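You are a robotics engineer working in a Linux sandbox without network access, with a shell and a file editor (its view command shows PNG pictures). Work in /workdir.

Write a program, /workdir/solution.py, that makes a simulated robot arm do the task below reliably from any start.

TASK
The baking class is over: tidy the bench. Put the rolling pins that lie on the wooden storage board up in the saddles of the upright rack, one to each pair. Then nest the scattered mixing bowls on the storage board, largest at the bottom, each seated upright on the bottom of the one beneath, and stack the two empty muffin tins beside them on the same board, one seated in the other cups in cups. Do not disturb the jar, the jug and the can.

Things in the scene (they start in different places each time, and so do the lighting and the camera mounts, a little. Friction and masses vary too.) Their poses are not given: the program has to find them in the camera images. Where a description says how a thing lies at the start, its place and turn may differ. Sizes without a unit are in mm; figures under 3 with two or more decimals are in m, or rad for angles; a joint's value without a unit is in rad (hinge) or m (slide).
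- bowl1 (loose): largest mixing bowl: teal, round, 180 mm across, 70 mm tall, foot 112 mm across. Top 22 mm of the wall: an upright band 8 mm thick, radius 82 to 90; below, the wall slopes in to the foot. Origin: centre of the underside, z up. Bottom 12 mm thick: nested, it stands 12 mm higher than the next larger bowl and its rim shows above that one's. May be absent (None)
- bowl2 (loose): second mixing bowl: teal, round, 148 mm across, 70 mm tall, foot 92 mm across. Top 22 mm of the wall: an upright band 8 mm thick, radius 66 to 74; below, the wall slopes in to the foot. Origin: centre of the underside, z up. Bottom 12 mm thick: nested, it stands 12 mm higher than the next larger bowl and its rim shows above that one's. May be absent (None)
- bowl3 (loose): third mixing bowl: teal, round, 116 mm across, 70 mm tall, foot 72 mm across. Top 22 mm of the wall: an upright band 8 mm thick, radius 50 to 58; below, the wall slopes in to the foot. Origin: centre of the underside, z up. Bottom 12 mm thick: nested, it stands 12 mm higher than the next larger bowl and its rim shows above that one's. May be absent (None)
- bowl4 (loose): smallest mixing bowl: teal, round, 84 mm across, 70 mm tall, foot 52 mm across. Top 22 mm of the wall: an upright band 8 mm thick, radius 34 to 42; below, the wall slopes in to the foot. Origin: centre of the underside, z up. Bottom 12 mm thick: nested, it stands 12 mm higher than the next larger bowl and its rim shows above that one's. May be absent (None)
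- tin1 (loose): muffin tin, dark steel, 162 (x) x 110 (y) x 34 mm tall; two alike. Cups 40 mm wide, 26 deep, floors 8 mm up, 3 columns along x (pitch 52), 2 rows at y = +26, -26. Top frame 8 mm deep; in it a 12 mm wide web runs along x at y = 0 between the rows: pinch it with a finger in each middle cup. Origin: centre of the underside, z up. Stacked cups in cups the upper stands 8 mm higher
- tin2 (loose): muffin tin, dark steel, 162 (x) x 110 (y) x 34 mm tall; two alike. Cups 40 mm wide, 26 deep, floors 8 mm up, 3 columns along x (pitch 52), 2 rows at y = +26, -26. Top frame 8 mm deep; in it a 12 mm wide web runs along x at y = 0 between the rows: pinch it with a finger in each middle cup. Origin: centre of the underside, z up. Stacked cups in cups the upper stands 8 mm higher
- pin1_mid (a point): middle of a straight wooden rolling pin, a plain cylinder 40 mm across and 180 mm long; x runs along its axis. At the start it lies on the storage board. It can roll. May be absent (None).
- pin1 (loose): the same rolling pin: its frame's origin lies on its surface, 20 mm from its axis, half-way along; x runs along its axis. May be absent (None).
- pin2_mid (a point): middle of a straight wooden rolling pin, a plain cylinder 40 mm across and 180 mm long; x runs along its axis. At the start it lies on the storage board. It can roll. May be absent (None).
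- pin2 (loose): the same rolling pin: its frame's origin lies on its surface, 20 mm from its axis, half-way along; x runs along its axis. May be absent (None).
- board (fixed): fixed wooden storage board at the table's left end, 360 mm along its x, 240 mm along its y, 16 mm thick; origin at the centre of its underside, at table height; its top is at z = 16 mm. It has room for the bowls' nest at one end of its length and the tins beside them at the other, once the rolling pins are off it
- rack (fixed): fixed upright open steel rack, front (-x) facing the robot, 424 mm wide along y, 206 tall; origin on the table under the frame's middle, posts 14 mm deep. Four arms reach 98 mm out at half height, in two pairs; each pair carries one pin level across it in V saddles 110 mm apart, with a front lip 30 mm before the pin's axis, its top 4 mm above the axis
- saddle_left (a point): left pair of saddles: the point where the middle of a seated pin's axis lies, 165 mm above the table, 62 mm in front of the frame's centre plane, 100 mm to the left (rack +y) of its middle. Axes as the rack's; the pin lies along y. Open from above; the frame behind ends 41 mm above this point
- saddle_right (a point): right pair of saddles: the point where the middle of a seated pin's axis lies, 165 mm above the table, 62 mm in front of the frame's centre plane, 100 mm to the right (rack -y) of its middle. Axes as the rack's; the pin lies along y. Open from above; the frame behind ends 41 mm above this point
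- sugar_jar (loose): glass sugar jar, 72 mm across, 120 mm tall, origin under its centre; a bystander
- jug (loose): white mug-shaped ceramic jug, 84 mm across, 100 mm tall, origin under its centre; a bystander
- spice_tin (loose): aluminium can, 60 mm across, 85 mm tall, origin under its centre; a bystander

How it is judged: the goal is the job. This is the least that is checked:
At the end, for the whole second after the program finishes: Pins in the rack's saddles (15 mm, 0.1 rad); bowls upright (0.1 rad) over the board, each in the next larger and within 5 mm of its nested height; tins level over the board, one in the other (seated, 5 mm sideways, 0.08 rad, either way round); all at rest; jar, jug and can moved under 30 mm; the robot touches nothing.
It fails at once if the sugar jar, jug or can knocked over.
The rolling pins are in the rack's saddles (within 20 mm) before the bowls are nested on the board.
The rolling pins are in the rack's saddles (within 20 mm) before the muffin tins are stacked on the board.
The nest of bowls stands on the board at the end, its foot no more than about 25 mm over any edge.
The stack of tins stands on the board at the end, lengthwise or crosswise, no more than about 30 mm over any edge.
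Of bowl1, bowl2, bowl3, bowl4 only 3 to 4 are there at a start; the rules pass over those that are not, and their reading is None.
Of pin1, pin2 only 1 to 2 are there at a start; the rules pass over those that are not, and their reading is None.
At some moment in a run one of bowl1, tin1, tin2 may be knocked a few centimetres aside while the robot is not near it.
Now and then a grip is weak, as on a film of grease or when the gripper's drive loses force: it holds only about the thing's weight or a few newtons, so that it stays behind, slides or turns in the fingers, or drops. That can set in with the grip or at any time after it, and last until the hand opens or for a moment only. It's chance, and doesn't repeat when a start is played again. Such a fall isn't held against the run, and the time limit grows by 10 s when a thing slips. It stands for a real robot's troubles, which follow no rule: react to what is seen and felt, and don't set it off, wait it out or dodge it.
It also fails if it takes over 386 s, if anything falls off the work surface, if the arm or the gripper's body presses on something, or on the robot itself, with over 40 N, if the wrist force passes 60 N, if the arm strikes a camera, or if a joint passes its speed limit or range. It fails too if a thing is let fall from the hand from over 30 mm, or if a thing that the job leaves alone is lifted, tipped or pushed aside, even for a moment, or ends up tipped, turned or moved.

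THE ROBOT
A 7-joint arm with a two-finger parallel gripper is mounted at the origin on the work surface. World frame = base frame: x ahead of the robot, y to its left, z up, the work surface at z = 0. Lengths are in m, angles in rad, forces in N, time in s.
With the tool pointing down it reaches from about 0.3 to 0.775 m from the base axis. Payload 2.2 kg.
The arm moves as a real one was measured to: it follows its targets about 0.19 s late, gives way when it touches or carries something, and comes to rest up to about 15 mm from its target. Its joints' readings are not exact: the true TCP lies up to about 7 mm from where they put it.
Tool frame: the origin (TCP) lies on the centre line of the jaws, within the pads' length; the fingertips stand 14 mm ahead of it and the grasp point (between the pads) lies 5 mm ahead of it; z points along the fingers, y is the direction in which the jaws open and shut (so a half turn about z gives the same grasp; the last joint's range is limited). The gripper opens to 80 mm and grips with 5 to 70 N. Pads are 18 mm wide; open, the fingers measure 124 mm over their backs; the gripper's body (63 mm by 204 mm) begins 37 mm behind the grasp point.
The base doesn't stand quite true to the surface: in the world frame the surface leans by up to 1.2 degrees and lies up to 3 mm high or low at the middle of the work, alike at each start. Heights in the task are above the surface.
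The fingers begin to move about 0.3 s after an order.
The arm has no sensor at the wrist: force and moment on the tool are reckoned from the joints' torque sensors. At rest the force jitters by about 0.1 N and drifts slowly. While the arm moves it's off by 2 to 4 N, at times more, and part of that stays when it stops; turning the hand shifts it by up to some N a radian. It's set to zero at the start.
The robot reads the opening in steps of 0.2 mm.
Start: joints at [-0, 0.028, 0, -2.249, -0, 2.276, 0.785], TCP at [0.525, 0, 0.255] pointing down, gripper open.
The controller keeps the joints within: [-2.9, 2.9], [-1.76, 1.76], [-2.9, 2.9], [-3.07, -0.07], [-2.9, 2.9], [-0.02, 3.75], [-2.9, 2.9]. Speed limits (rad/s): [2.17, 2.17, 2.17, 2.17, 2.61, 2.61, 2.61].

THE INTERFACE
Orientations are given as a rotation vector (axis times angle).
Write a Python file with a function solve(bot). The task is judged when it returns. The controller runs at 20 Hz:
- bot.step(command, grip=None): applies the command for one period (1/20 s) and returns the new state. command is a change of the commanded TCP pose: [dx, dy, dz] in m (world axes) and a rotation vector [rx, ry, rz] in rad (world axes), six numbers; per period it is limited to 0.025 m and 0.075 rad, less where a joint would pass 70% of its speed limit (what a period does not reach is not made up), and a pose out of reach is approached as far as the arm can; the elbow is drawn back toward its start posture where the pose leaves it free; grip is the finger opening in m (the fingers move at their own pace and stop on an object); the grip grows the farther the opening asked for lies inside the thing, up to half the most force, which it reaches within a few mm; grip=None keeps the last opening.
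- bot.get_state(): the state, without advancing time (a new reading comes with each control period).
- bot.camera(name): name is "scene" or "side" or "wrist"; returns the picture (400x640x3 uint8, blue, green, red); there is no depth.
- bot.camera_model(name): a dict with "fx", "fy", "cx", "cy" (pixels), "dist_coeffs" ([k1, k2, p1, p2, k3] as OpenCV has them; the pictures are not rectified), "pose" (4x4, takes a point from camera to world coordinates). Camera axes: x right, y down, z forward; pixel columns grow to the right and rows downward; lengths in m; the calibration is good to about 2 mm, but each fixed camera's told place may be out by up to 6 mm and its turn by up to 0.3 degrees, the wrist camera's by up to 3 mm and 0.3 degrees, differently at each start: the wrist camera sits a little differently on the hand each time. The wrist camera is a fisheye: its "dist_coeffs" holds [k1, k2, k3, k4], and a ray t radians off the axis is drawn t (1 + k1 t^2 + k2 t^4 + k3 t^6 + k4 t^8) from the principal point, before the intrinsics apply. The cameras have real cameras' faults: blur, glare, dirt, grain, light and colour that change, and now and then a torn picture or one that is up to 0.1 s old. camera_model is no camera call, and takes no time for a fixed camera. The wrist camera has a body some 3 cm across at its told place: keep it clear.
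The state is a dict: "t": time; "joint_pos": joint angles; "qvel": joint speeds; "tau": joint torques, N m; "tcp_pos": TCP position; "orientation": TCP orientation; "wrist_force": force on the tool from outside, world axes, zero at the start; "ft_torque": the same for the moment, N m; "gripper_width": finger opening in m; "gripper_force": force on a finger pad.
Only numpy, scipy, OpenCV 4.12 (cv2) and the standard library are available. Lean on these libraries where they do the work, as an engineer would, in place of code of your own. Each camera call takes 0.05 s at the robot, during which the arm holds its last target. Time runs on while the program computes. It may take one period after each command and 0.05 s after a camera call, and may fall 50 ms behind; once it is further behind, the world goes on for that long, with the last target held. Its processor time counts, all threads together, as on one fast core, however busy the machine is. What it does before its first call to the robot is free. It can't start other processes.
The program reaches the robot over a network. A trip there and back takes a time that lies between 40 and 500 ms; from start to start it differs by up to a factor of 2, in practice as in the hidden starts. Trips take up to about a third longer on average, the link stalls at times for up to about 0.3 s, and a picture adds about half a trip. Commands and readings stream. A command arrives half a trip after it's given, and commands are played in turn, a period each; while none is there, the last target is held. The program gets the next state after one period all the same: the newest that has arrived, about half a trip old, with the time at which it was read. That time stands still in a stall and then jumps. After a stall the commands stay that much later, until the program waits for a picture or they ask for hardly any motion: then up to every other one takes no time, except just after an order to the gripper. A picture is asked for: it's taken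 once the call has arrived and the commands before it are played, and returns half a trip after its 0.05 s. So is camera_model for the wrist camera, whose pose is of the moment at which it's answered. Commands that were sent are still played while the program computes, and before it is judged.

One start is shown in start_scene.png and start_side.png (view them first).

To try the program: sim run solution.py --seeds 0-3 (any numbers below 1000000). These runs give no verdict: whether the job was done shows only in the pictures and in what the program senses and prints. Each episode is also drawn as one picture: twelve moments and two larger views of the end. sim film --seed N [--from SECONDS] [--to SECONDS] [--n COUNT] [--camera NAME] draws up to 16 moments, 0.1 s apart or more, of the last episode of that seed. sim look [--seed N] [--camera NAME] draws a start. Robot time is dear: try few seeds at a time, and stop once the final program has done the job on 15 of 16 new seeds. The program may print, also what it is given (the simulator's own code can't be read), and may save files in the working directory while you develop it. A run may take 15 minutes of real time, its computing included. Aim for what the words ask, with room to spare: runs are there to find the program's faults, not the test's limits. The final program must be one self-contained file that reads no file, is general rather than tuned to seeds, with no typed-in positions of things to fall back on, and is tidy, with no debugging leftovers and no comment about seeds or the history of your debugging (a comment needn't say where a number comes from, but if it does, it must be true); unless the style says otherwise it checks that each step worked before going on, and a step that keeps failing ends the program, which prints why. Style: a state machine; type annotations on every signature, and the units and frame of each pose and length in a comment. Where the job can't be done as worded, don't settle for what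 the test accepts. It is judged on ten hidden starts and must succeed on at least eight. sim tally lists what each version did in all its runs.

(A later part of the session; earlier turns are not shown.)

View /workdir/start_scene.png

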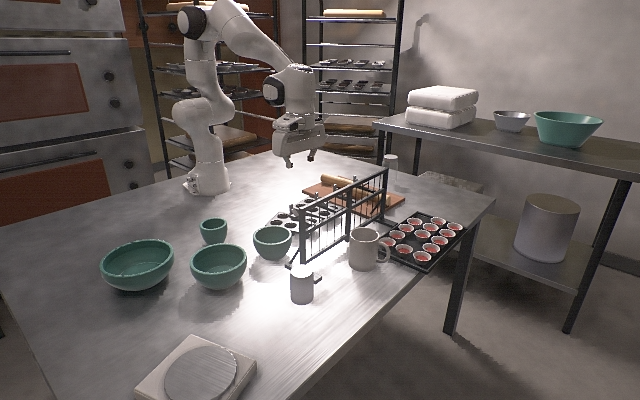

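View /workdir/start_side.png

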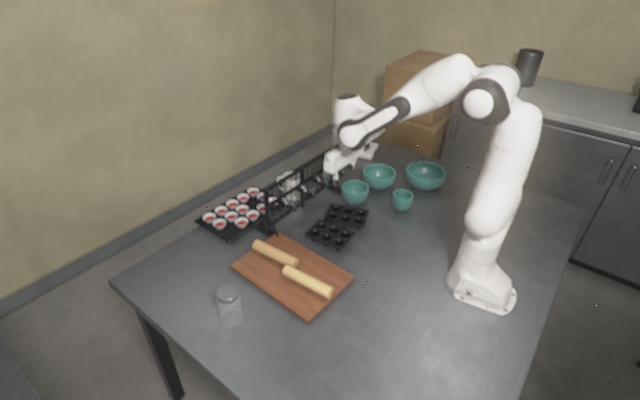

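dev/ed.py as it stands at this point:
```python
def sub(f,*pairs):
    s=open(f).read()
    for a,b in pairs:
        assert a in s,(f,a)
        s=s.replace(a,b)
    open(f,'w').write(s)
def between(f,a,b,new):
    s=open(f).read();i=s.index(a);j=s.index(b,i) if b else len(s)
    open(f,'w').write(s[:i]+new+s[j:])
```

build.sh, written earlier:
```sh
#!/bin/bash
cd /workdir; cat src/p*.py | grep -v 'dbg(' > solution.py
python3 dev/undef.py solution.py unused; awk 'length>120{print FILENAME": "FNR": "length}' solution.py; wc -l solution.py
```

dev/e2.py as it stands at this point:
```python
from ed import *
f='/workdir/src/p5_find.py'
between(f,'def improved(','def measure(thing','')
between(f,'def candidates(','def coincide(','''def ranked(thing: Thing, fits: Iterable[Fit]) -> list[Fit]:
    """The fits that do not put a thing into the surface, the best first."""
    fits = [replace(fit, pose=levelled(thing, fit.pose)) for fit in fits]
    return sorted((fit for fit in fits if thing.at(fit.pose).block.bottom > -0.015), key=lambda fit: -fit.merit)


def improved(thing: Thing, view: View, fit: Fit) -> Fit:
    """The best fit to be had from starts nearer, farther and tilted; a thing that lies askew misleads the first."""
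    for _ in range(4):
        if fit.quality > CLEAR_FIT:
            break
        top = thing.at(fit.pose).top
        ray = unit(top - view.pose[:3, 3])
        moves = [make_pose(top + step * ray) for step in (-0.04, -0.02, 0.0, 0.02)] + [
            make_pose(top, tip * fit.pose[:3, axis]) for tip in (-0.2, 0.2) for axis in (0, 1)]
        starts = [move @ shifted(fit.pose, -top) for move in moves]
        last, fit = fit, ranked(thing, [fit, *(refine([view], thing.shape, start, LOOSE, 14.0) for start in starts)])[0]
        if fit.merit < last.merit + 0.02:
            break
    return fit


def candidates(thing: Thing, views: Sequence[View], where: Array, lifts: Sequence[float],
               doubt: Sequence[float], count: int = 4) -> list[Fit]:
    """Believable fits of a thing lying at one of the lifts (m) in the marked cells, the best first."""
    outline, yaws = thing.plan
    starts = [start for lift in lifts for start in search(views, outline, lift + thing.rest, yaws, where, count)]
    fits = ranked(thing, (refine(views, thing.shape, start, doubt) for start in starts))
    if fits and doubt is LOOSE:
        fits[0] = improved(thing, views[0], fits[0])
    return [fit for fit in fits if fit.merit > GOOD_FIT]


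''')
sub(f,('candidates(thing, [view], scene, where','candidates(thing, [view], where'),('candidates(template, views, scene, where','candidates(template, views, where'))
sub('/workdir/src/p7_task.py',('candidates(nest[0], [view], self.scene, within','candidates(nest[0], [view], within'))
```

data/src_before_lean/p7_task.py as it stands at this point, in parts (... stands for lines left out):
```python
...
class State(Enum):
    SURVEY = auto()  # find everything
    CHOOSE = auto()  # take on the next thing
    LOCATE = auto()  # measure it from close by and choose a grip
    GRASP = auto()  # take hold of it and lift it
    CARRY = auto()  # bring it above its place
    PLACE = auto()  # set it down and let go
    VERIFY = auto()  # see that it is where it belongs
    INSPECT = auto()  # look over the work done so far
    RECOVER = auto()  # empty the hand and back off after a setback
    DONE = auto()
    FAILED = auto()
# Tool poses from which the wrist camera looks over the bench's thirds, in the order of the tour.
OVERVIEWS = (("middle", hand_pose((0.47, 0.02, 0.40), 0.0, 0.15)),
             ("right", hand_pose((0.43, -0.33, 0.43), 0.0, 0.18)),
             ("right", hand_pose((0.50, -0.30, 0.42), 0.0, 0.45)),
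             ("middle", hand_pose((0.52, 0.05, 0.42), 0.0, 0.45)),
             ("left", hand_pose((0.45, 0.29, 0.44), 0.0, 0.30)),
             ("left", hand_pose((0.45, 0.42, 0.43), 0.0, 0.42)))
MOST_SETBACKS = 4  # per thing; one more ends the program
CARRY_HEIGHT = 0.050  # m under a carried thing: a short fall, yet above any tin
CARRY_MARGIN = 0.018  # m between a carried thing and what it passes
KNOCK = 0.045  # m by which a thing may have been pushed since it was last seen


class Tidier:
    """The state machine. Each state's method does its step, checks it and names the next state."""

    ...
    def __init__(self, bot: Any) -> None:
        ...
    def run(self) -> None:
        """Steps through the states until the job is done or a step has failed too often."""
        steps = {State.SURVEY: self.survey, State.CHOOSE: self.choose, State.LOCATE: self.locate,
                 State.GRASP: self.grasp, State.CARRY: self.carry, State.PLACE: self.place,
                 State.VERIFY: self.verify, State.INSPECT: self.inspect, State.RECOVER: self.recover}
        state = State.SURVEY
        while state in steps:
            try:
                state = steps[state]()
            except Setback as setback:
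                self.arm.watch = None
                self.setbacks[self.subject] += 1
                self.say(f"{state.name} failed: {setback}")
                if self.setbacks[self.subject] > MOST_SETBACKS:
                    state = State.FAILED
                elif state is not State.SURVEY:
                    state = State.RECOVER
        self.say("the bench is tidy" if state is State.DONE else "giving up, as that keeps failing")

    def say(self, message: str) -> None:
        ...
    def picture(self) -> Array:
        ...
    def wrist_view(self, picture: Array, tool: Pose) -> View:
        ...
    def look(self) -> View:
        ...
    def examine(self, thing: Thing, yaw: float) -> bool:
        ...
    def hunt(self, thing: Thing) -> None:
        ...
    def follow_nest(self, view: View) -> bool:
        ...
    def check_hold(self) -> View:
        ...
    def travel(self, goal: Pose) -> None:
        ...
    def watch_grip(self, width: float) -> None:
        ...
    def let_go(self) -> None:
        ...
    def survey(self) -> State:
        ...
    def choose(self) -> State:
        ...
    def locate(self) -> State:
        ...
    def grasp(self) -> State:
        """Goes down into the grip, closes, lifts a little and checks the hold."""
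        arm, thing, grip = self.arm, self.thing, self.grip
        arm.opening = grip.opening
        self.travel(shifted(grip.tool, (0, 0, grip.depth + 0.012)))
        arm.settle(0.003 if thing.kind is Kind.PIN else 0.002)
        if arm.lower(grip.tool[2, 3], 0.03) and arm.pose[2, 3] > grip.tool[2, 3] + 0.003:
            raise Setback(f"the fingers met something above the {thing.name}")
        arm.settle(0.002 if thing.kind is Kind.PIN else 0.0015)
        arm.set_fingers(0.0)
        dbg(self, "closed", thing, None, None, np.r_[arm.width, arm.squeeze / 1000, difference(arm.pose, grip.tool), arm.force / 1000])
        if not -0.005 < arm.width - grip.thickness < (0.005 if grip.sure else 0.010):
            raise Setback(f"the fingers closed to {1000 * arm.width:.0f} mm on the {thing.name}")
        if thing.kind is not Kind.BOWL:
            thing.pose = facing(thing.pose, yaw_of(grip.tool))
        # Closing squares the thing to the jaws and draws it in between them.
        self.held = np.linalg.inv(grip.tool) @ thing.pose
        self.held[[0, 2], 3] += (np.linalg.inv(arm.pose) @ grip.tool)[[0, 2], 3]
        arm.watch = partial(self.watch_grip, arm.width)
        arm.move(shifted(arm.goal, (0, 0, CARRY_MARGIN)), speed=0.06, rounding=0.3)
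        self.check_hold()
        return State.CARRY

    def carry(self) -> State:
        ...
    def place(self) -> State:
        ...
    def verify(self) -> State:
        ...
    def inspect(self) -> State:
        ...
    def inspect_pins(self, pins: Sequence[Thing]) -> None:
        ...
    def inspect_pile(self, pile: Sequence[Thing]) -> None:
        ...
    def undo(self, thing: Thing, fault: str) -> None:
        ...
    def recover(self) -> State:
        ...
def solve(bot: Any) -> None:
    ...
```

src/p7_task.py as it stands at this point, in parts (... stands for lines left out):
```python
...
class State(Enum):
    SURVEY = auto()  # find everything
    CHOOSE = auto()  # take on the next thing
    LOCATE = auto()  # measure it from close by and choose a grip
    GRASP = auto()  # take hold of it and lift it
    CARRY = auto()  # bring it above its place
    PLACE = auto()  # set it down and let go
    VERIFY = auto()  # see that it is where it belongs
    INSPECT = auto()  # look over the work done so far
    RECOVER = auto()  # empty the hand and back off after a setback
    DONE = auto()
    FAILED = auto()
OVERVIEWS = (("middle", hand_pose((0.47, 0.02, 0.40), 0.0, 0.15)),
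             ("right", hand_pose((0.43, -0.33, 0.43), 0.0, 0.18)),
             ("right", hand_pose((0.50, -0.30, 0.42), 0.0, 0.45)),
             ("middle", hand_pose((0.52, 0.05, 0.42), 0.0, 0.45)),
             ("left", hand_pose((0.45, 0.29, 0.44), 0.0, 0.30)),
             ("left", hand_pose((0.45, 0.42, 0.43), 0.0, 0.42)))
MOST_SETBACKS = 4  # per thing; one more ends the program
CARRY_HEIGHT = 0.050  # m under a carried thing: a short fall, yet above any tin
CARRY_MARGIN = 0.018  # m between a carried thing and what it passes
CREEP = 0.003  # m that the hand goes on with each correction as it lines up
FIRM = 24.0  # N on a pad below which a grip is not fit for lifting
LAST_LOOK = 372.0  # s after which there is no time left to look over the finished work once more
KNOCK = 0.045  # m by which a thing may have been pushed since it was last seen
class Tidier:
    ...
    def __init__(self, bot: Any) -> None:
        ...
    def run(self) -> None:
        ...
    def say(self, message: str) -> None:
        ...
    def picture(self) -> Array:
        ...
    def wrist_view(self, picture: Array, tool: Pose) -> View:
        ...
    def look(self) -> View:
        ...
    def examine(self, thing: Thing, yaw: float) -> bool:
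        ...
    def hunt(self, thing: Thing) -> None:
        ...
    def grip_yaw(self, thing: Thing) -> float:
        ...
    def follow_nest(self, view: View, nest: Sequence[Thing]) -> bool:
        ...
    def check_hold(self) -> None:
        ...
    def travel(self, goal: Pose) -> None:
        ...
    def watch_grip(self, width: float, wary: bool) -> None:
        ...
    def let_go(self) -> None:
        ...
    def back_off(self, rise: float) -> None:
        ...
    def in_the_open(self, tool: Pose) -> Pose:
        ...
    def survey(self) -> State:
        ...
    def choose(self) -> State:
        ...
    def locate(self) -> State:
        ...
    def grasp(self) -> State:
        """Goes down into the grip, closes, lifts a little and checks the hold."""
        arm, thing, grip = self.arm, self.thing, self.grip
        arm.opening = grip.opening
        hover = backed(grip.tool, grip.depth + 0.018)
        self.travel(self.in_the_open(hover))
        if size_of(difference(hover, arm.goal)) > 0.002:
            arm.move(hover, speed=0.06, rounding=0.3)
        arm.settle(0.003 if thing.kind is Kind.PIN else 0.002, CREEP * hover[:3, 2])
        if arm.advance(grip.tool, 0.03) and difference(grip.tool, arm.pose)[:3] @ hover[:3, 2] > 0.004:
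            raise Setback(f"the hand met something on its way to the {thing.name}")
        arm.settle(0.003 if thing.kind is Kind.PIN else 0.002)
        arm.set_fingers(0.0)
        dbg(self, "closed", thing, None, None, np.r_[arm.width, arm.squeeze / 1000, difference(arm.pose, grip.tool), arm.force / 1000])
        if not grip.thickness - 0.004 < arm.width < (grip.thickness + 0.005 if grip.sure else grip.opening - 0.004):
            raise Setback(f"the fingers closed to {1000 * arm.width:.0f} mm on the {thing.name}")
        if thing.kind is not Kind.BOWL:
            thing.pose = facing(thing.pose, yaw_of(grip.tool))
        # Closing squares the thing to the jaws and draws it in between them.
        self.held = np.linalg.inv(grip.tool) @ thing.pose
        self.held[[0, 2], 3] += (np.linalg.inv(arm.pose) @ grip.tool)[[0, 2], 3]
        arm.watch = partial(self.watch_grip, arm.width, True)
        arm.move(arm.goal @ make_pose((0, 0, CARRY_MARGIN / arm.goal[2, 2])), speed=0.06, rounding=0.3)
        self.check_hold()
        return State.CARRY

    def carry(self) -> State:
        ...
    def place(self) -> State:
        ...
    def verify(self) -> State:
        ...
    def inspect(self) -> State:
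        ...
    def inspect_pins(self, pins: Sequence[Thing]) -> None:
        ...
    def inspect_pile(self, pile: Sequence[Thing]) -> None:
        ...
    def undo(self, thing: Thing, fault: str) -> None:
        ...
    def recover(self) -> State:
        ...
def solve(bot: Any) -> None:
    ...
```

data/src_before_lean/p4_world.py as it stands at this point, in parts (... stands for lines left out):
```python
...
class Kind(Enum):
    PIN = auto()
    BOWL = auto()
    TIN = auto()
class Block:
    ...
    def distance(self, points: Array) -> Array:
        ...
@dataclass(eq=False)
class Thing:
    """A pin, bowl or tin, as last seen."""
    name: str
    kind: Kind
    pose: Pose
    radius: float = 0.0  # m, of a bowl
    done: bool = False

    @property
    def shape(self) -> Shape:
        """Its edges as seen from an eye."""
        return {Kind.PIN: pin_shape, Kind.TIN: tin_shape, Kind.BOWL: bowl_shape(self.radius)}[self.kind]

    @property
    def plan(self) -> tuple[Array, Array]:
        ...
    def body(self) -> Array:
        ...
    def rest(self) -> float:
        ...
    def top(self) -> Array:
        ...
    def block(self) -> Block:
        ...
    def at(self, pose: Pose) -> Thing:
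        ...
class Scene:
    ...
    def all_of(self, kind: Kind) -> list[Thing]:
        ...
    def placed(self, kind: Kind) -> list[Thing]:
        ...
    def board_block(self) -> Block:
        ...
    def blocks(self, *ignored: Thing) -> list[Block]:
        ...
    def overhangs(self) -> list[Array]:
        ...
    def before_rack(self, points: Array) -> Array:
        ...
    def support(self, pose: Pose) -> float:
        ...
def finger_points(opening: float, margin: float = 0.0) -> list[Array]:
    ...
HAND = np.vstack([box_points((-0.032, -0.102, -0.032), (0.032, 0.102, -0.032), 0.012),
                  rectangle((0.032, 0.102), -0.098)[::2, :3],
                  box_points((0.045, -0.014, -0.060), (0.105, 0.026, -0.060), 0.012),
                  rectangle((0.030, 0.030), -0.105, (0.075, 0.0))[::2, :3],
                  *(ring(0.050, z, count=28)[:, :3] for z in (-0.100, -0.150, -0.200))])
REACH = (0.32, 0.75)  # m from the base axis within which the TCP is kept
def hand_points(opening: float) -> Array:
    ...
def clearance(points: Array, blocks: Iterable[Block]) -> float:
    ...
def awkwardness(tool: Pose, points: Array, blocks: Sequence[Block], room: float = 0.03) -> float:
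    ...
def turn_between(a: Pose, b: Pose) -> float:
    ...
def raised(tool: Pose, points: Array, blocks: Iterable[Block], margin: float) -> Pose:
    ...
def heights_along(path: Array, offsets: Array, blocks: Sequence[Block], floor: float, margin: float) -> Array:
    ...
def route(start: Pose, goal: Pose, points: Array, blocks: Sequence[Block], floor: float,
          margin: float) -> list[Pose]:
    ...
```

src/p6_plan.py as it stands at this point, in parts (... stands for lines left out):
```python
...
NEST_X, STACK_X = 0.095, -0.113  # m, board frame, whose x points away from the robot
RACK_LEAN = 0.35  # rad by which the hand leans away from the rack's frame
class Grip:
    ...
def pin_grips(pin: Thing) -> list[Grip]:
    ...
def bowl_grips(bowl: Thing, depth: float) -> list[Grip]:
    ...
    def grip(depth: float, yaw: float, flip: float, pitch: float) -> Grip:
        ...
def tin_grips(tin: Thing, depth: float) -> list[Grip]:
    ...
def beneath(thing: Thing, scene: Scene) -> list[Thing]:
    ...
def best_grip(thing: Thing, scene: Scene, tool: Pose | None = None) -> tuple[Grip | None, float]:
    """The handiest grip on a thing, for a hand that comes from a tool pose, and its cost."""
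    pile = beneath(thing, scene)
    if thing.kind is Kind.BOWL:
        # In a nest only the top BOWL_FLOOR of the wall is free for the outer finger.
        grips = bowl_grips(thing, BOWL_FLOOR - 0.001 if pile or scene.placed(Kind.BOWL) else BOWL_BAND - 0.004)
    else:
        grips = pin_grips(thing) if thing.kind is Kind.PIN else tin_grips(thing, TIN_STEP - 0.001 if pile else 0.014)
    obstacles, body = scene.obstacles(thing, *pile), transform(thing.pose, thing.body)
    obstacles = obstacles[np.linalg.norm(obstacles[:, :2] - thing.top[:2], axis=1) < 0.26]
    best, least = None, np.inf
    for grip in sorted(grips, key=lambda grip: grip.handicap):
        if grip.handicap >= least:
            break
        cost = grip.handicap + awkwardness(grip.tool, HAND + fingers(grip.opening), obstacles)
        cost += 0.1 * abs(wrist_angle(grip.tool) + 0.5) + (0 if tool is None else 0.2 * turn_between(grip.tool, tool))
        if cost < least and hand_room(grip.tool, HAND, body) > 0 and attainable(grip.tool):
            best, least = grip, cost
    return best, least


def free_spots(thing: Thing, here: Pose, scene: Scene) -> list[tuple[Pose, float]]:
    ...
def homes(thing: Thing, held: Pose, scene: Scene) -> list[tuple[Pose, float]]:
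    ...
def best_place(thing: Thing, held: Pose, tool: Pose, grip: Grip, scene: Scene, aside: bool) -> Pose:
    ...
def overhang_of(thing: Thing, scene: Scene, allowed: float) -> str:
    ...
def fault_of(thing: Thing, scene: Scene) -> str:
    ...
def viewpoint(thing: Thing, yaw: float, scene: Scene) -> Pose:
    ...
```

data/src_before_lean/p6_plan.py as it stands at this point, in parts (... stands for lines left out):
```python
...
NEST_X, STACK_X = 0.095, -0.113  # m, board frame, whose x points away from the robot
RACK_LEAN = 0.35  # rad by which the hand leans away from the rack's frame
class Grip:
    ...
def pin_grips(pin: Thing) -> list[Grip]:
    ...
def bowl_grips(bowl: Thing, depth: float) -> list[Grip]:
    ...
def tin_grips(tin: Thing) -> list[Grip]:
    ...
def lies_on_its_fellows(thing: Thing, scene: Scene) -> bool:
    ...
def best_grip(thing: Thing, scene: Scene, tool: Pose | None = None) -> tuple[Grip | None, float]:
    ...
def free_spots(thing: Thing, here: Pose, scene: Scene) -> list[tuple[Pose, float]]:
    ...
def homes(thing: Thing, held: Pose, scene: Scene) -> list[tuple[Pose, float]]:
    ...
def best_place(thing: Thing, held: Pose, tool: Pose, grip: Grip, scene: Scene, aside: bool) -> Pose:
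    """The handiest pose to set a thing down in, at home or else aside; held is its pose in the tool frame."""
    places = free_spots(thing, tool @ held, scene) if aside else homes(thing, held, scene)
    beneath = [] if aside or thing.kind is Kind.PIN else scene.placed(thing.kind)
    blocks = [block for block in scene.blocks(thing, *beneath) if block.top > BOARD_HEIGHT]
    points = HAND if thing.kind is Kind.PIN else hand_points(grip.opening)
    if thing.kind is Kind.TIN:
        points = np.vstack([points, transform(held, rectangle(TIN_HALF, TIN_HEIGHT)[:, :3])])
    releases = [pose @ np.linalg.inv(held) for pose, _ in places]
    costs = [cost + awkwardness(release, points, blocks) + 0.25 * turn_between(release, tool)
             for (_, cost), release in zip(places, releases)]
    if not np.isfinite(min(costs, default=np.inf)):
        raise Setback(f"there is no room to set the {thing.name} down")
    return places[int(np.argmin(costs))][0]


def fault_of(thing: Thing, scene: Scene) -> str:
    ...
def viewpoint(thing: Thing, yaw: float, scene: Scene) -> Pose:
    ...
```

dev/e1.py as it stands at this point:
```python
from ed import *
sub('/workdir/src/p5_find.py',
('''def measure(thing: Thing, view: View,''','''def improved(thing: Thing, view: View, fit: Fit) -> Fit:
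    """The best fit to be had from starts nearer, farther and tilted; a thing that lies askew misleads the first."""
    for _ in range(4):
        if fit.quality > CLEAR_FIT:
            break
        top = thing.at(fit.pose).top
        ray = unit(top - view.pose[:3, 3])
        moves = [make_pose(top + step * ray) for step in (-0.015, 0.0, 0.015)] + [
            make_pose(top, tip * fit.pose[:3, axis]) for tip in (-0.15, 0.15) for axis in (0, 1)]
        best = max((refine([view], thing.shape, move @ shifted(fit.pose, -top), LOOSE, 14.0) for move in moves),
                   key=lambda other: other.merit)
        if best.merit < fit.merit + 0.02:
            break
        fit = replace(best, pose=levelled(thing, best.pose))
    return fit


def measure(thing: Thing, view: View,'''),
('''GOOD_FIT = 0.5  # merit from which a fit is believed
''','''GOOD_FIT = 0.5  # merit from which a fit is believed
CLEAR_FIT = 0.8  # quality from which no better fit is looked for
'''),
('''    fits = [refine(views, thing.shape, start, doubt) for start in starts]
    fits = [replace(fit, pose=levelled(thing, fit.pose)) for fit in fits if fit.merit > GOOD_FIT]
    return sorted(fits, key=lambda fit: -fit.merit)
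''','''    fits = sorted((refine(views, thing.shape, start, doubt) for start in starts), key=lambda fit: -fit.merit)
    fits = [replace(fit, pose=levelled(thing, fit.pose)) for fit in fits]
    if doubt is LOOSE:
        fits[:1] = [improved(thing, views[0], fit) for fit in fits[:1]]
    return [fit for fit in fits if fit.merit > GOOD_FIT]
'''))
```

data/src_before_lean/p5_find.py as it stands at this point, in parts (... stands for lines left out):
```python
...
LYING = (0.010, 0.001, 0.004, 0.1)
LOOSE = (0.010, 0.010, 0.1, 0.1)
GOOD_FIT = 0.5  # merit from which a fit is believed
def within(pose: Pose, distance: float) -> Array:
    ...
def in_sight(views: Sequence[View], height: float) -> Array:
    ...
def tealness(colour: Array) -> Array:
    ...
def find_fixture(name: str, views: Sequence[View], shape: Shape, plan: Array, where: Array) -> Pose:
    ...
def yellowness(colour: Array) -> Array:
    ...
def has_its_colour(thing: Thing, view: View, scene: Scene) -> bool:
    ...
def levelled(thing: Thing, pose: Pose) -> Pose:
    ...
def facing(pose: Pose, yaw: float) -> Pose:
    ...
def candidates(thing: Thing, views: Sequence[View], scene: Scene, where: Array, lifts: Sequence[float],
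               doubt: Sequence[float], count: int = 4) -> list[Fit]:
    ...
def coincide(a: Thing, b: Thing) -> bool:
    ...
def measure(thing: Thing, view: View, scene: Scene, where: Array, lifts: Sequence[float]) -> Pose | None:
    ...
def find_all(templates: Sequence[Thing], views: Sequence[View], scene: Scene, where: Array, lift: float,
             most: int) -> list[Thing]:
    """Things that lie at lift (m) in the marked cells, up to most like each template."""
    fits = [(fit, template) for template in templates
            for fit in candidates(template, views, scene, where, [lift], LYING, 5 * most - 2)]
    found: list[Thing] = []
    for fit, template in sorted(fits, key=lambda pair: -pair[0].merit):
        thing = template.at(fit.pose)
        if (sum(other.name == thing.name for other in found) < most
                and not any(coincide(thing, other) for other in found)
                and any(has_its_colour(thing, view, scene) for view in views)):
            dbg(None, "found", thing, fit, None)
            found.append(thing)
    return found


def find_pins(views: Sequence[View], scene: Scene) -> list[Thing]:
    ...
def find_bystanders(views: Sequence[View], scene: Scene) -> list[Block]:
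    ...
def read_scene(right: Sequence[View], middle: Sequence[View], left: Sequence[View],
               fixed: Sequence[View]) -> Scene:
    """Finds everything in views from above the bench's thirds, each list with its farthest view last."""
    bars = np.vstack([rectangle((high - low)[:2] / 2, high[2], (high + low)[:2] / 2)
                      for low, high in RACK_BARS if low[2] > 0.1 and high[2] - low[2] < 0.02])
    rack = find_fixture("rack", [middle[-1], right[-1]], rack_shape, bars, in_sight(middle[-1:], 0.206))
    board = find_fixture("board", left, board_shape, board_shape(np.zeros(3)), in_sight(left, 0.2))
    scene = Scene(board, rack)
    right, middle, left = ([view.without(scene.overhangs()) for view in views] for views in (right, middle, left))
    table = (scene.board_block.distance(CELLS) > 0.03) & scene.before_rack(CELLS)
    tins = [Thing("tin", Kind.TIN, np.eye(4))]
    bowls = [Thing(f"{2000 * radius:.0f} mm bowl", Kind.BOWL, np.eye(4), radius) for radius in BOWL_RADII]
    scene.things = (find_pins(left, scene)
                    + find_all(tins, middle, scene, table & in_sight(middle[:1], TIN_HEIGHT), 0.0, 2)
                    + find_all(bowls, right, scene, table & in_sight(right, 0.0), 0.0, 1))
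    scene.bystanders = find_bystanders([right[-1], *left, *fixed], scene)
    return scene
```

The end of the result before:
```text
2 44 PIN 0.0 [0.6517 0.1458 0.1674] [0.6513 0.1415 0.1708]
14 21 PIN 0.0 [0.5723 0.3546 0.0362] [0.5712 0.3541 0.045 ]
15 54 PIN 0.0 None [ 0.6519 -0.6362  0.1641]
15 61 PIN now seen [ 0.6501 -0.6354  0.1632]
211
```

```bash
cd /workdir && dev/build.sh && wc -l solution.py && time sim run solution.py --seeds 62,100,101,102 | tee data/v1.log
```

```text
unused {'Iterable', 'solve', 'Any', 'Shape', 'Sequence', 'Pose', 'annotations'}
1751 solution.py
1751 solution.py
seed 62: ran (264.74 s, 9.45 s of it while the program computed)
  peaks (forces smoothed over 0.04 s; joint_speed as a share of its limit): {'wrist_N': 8.96, 'joint_speed': 0.62}
  printed:
     14.0 s  found pins: 2, bowls: 4, tins: 2
     44.0 s  the pin is in place
     70.3 s  the pin is in place
     98.3 s  the 180 mm bowl is in place
    126.3 s  the 148 mm bowl is in place
    153.5 s  the 116 mm bowl is in place
    179.7 s  the 84 mm bowl is in place
    203.6 s  the tin is in place
    256.6 s  the tin is in place
    263.2 s  the bench is tidy
seed 100: ran (261.16 s, 8.86 s of it while the program computed)
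  peaks (forces smoothed over 0.04 s; joint_speed as a share of its limit): {'wrist_N': 8.25, 'joint_speed': 0.53}
  printed:
     14.1 s  found pins: 2, bowls: 4, tins: 2
     42.9 s  the pin is in place
     69.3 s  the pin is in place
     84.3 s  GRASP failed: the grip on the 180 mm bowl is weak, at 8 N
     96.9 s  GRASP failed: the grip on the 180 mm bowl is weak, at 15 N
    124.5 s  the 180 mm bowl is in place
    152.6 s  the 148 mm bowl is in place
    177.8 s  the 116 mm bowl is in place
    203.0 s  the 84 mm bowl is in place
    229.0 s  the tin is in place
    252.5 s  the tin is in place
    259.5 s  the bench is tidy
seed 101: ran (213.66 s, 7.11 s of it while the program computed)
  peaks (forces smoothed over 0.04 s; joint_speed as a share of its limit): {'wrist_N': 5.49, 'joint_speed': 0.61}
  printed:
     15.5 s  found pins: 1, bowls: 3, tins: 2
     43.4 s  the pin is in place
     78.0 s  the 180 mm bowl is in place
    104.8 s  the 116 mm bowl is in place
    132.0 s  the 84 mm bowl is in place
    156.1 s  the tin is in place
    205.7 s  the tin is in place
    212.2 s  the bench is tidy
seed 102: ran (199.32 s, 7.3 s of it while the program computed)
  peaks (forces smoothed over 0.04 s; joint_speed as a share of its limit): {'wrist_N': 8.6, 'joint_speed': 0.51}
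  printed:
     14.1 s  found pins: 1, bowls: 3, tins: 2
     39.7 s  the pin is in place
     71.2 s  the 180 mm bowl is in place
     97.8 s  the 148 mm bowl is in place
    124.4 s  the 84 mm bowl is in place
    168.3 s  the tin is in place
    191.3 s  the tin is in place
    197.8 s  the bench is tidy
seed 62 drawn, picture: /workdir/pics/film_55_62.png
seed 100 drawn, picture: /workdir/pics/film_55_100.png
seed 101 drawn, picture: /workdir/pics/film_55_101.png
seed 102 drawn, picture: /workdir/pics/film_55_102.png
4 run

real	5m3.793s
user	0m0.028s
sys	0m0.007s
```

View /workdir/pics/film_55_62.png

View /workdir/pics/film_55_100.png

View /workdir/pics/film_55_101.png

View /workdir/pics/film_55_102.png

```bash
cd /workdir && sim tally | tail -30
```

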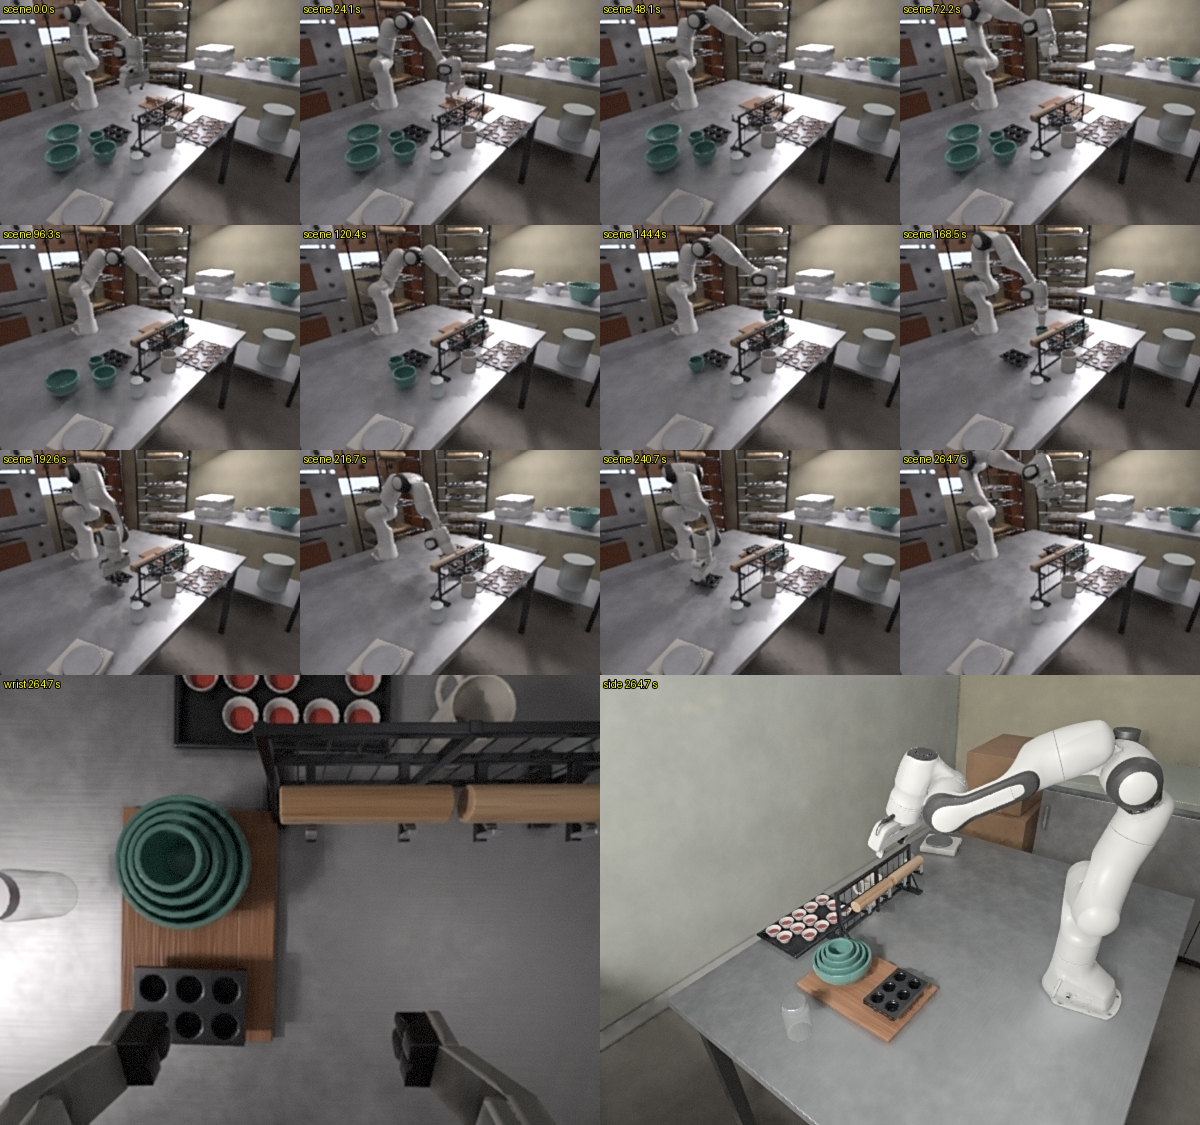

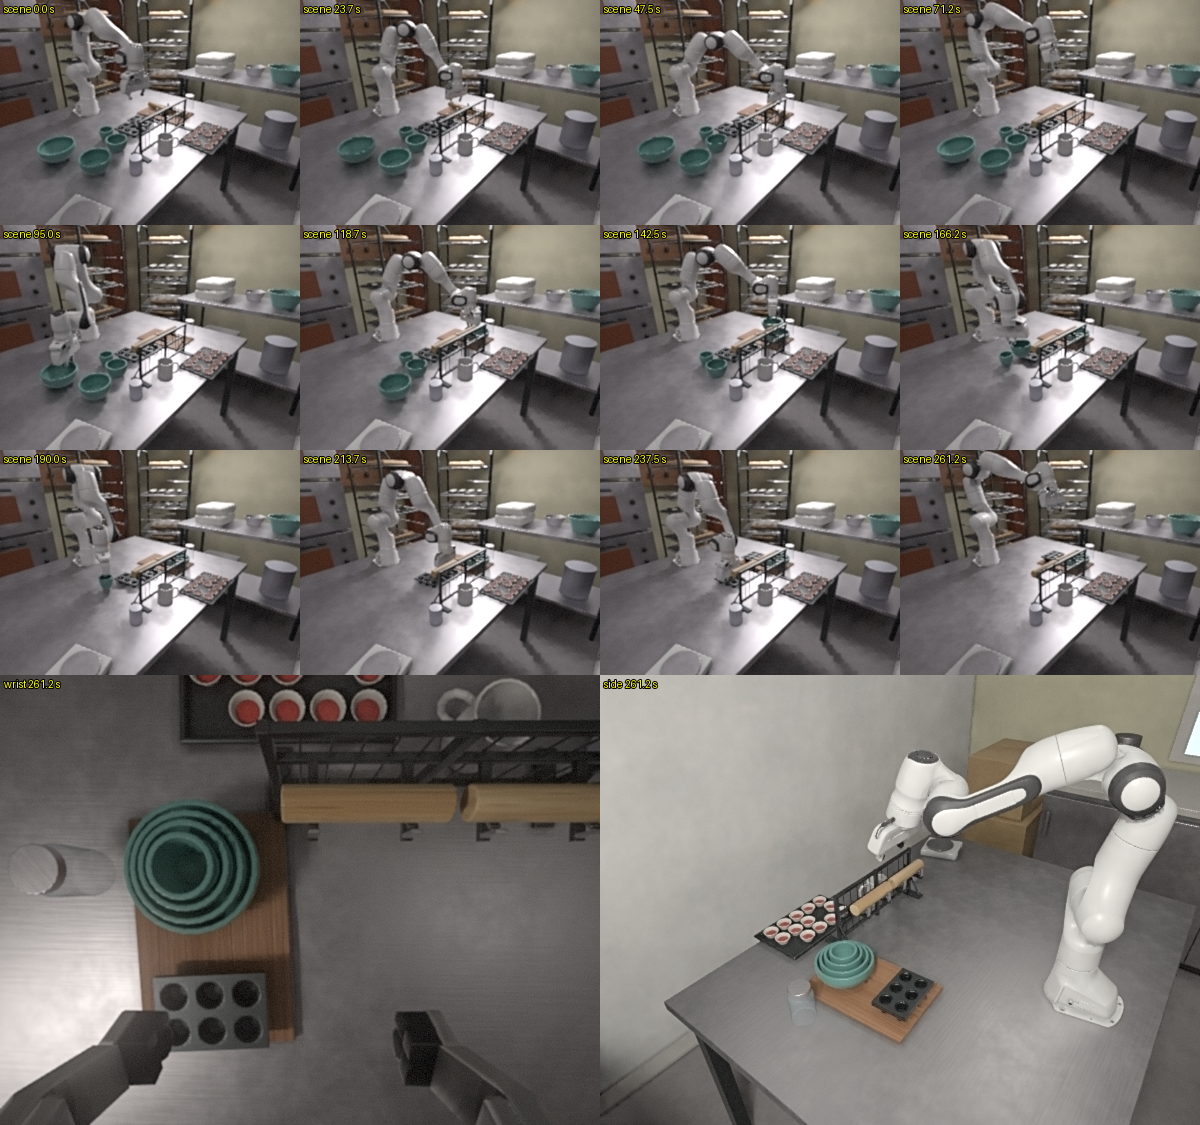

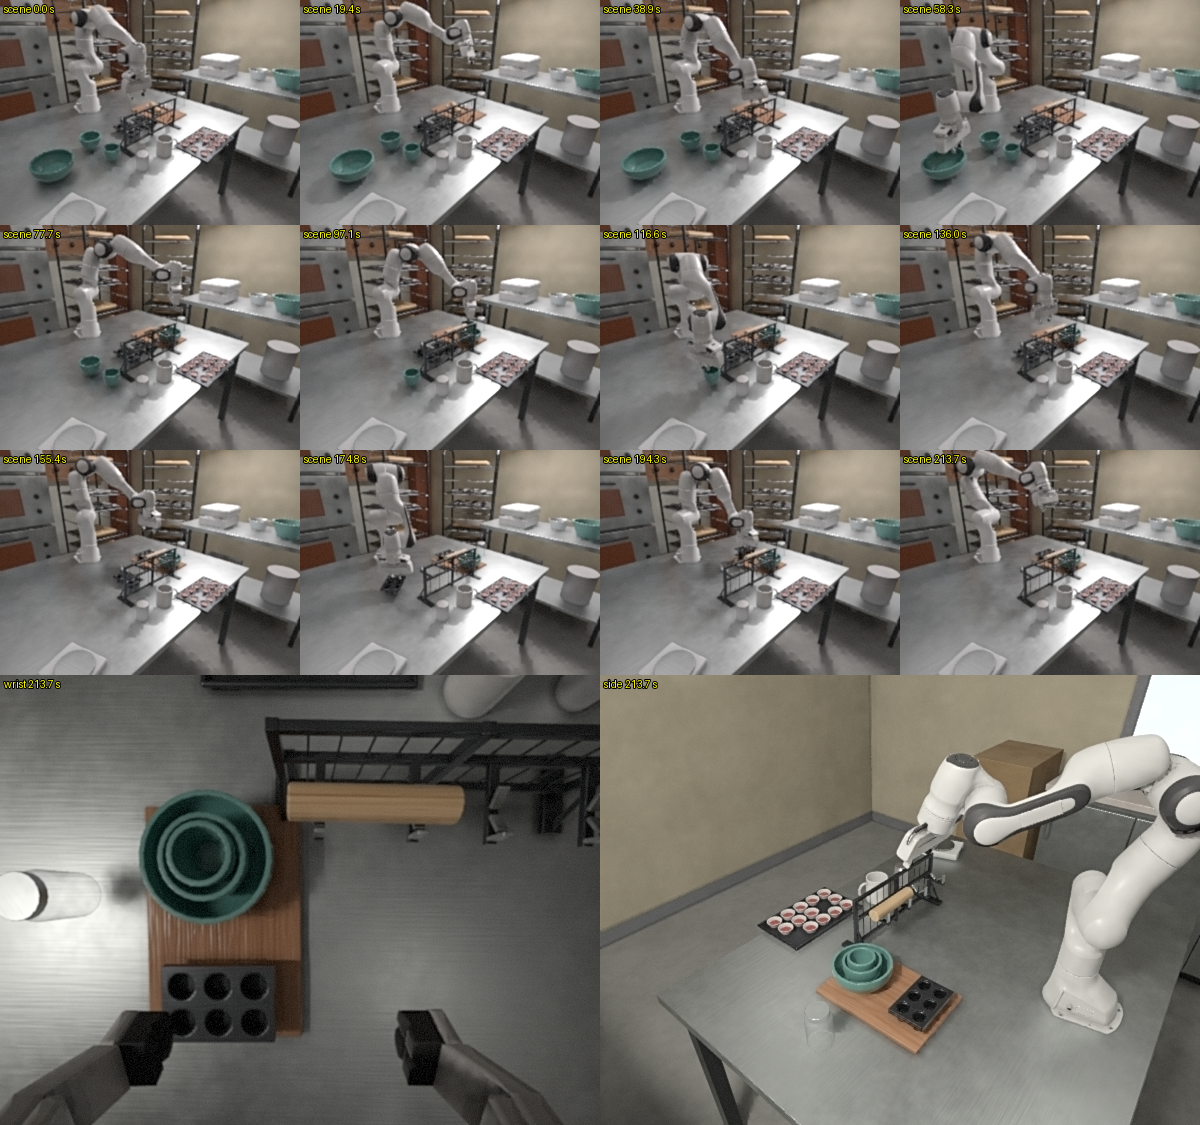

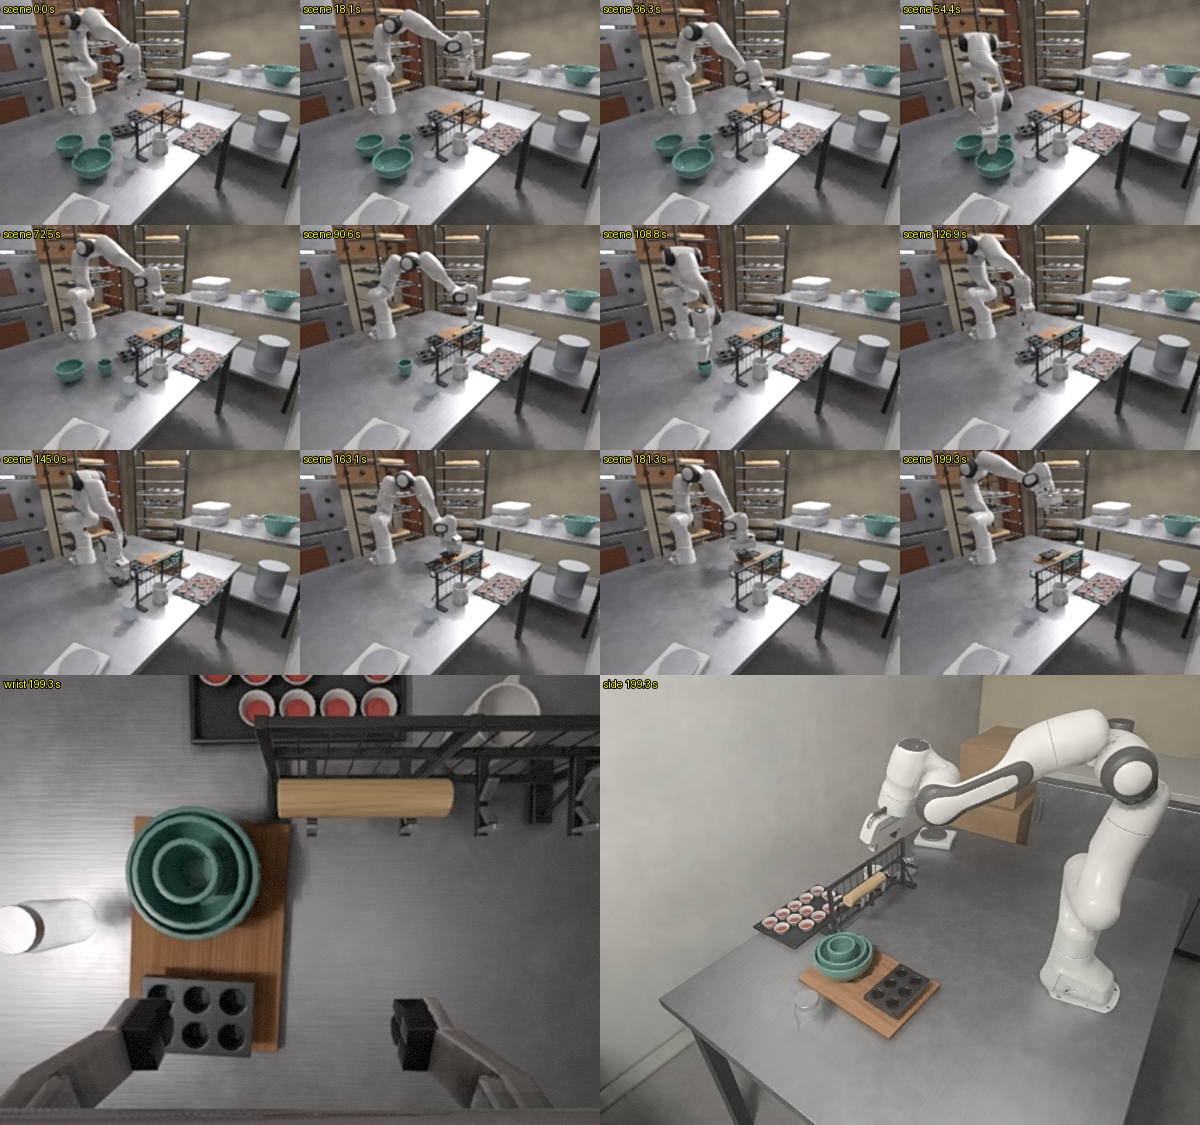

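```text
versions 1-4: 10 runs
version 5, dev/_idrun.py: 1 runs, on seeds 3; peak wrist force 2 N, highest fall 0 mm, largest shift of a thing to be left alone 0 mm
version 6, dev/_full.py: 2 runs, on seeds 0-1; peak wrist force 11 N, highest fall 2 mm, largest shift of a thing to be left alone 0 mm
version 7, dev/_servo.py: 1 runs, on seeds 4; peak wrist force 2 N, highest fall 0 mm, largest shift of a thing to be left alone 0 mm
version 8, dev/_servo.py: 1 runs, on seeds 4; peak wrist force 2 N, highest fall 0 mm, largest shift of a thing to be left alone 0 mm
version 9, dev/_full.py: 2 runs, on seeds 6-7; peak wrist force 9 N, highest fall 1 mm, largest shift of a thing to be left alone 0 mm
version 10, dev/_sv1.py: 14 runs, on seeds 13,16,24,28,35,38,45,50,55,57,60,62,66,76; peak wrist force 2 N, highest fall 0 mm, largest shift of a thing to be left alone 0 mm
version 11, dev/_sv1.py: 10 runs, on seeds 16,28,35,38,50,57,60,62,66,76; peak wrist force 2 N, highest fall 0 mm, largest shift of a thing to be left alone 0 mm
version 12, dev/_full.py: 2 runs, on seeds 7,38; peak wrist force 11 N, highest fall 0 mm, largest shift of a thing to be left alone 0 mm
version 13, dev/_full.py: 2 runs, on seeds 7,76; peak wrist force 19 N, highest fall 20 mm, largest shift of a thing to be left alone 0 mm
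version 14, dev/_full.py: 4 runs, on seeds 14,28,50,62; peak wrist force 8 N, highest fall 2 mm, largest shift of a thing to be left alone 0 mm
version 15, dev/_inj.py: 2 runs, on seeds 8,15; peak wrist force 8 N, highest fall 60 mm, largest shift of a thing to be left alone 0 mm
version 16, solution.py as it stands: 4 runs, on seeds 62,100-102; peak wrist force 9 N, highest fall 1 mm, largest shift of a thing to be left alone 0 mm
```

```bash
cd /workdir && export OMP_NUM_THREADS=1 OPENBLAS_NUM_THREADS=1 && cat dev/k2.py && cat > dev/e5.py <<'E'
from ed import *
f='/workdir/src/p7_task.py'
sub(f,('''MOST_SETBACKS = 4  # per thing; one more ends the program
''','''MOST_SETBACKS = 4  # per thing; one more ends the program
MOST_VISITS = 10  # to a state for the sake of one thing; one more ends the program
'''),
('''        state = State.SURVEY
        while state in steps:
            try:
                state = steps[state]()
''','''        state = State.SURVEY
        visits: Counter[tuple[State, Thing | None]] = Counter()
        while state in steps:
            visits[state, self.subject] += 1
            if visits[state, self.subject] > MOST_VISITS:
                self.say(f"{state.name} keeps coming round without getting the {self.thing.name} in place")
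                break
            try:
                state = steps[state]()
'''),
('''            raise Setback(f"the hand met something on its way to the {thing.name}")
''','''            thing.misses.append(grip.tool)
            raise Setback(f"the hand met something on its way to the {thing.name}")
'''),
('''            raise Setback(f"the fingers closed to {1000''','''            thing.misses.append(grip.tool)
            raise Setback(f"the fingers closed to {1000'''))
sub('/workdir/src/p4_world.py',('''    done: bool = False
''','''    done: bool = False
    misses: tuple[Pose, ...] = ()  # tool to bench, at grips that came to nothing
'''))
sub(f,('thing.misses.append(grip.tool)','thing.misses += (grip.tool,)'))
sub('/workdir/src/p6_plan.py',('''        if cost < least and hand_room(grip.tool''','''        cost += 1.5 * sum(size_of(difference(miss, grip.tool)) < 0.03 for miss in thing.misses)
        if cost < least and hand_room(grip.tool'''),
('''    places = free_spots(thing, tool @ held, scene) if aside else homes(thing, held, scene)
''','''    places = free_spots(thing, tool @ held, scene) if aside else homes(thing, held, scene)
    if aside and grip.sure and abs(thing.pose[2, 3] - thing.rest - scene.support(thing.pose)) < 0.002:
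        places.append((thing.pose, 5 * spacing(thing.pose, tool)))  # back where it lay
'''))
sub('/workdir/src/p5_find.py',('''    """Things that lie at lift (m) in the marked cells, up to most like each template."""''','''    """Things not yet in the scene that lie at lift (m) in the marked cells, up to most like each template."""'''),
('''not any(coincide(thing, other) for other in found)''','''not any(coincide(thing, other) for other in found + scene.all_of(thing.kind))'''),
('''    scene.things = (find_pins(left, scene)
                    + find_all(tins, middle, scene, table & in_sight(middle[:1], TIN_HEIGHT), 0.0, 2)
                    + find_all(bowls, right + middle, scene, table & in_sight(right + middle[:1], 0.0), 0.0, 1))
''','''    scene.things += find_pins(left, scene)
    scene.things += find_all(tins, middle, scene, table & in_sight(middle[:1], TIN_HEIGHT), 0.0, 2)
    where = table & in_sight(right + middle[:1], 0.0)
    for views in (right + middle, right[1:], right[:1]):  # a bowl knocked between pictures only fits one at a time
        known = [bowl.radius for bowl in scene.all_of(Kind.BOWL)]
        scene.things += find_all([bowl for bowl in bowls if bowl.radius not in known], views, scene, where, 0.0, 1)
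'''))
E
cd dev && python3 e5.py && cd .. && dev/build.sh && python3 dev/k2.py 2>&1 | cut -c1-220
```

```text
from lib import *
out={};import lib;lib.DBG=True
for sd in SEEDS:
    try: v=surveyed(sd)
    except Exception as e: print(sd,repr(e));continue
    t=time.process_time();s=read_scene(**v);out[sd]=dump(s)
    print(sd,'%.1fs'%(time.process_time()-t),[len(s.all_of(k)) for k in Kind],[(b.pose[:2,3]*1e3).round().tolist() for b in s.bystanders])
pickle.dump(out,open('/workdir/data/scenes.pkl','wb'))
unused {'Shape', 'annotations', 'Sequence', 'Iterable', 'solve', 'Any', 'Pose'}
1766 solution.py
0.86 0.80 0.72 0.71 0 3.2s [1, 4, 2] [[758.0, -281.0], [860.0, 346.0], [795.0, 312.0], [470.0, 535.0]]
0.88 0.87 0.85 0.77 1 3.2s [1, 4, 2] [[865.0, 345.0], [854.0, 283.0], [815.0, 354.0], [512.0, 582.0]]
0.89 0.88 0.88 0.87 2 3.0s [1, 4, 2] [[720.0, -237.0], [539.0, 572.0]]
0.87 0.84 0.82 0.81 6 3.0s [1, 4, 2] [[759.0, -253.0], [823.0, 350.0], [520.0, 544.0]]
0.80 0.80 0.79 7 3.3s [2, 3, 2] [[851.0, 282.0], [499.0, 526.0], [745.0, -233.0]]
0.90 0.85 0.85 0.82 16 3.1s [2, 4, 2] [[853.0, 278.0], [855.0, 342.0], [753.0, -251.0], [795.0, 317.0], [490.0, 570.0]]
0.85 0.82 0.80 0.80 28 3.3s [2, 4, 2] [[774.0, -221.0], [538.0, 649.0]]
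0.86 0.78 0.76 35 3.3s [1, 3, 2] [[737.0, -277.0], [859.0, 323.0], [526.0, 541.0], [796.0, 333.0], [796.0, 290.0]]
0.89 0.88 0.82 0.75 38 3.2s [2, 4, 2] [[778.0, -252.0], [509.0, 559.0], [788.0, 357.0], [787.0, 295.0], [867.0, 366.0]]
0.87 0.84 0.79 0.71 50 3.5s [2, 4, 2] [[549.0, 570.0], [742.0, -245.0], [800.0, 328.0]]
0.88 0.85 0.84 0.81 57 3.1s [1, 4, 2] [[754.0, -267.0], [526.0, 561.0], [837.0, -262.0], [795.0, 357.0]]
0.88 0.85 0.84 60 3.2s [1, 3, 2] [[858.0, -371.0], [803.0, 301.0], [864.0, 335.0], [484.0, 567.0], [802.0, 346.0]]
0.87 0.83 0.79 0.79 62 3.2s [2, 4, 2] [[792.0, -273.0], [858.0, 293.0], [529.0, 595.0], [854.0, 351.0], [793.0, 294.0]]
0.91 0.86 0.86 66 3.4s [1, 3, 2] [[772.0, -238.0], [896.0, 310.0], [512.0, 586.0], [784.0, 371.0]]
0.88 0.88 0.82 76 3.3s [2, 3, 2] [[769.0, -270.0], [854.0, 259.0], [797.0, 315.0], [543.0, 580.0]]
```

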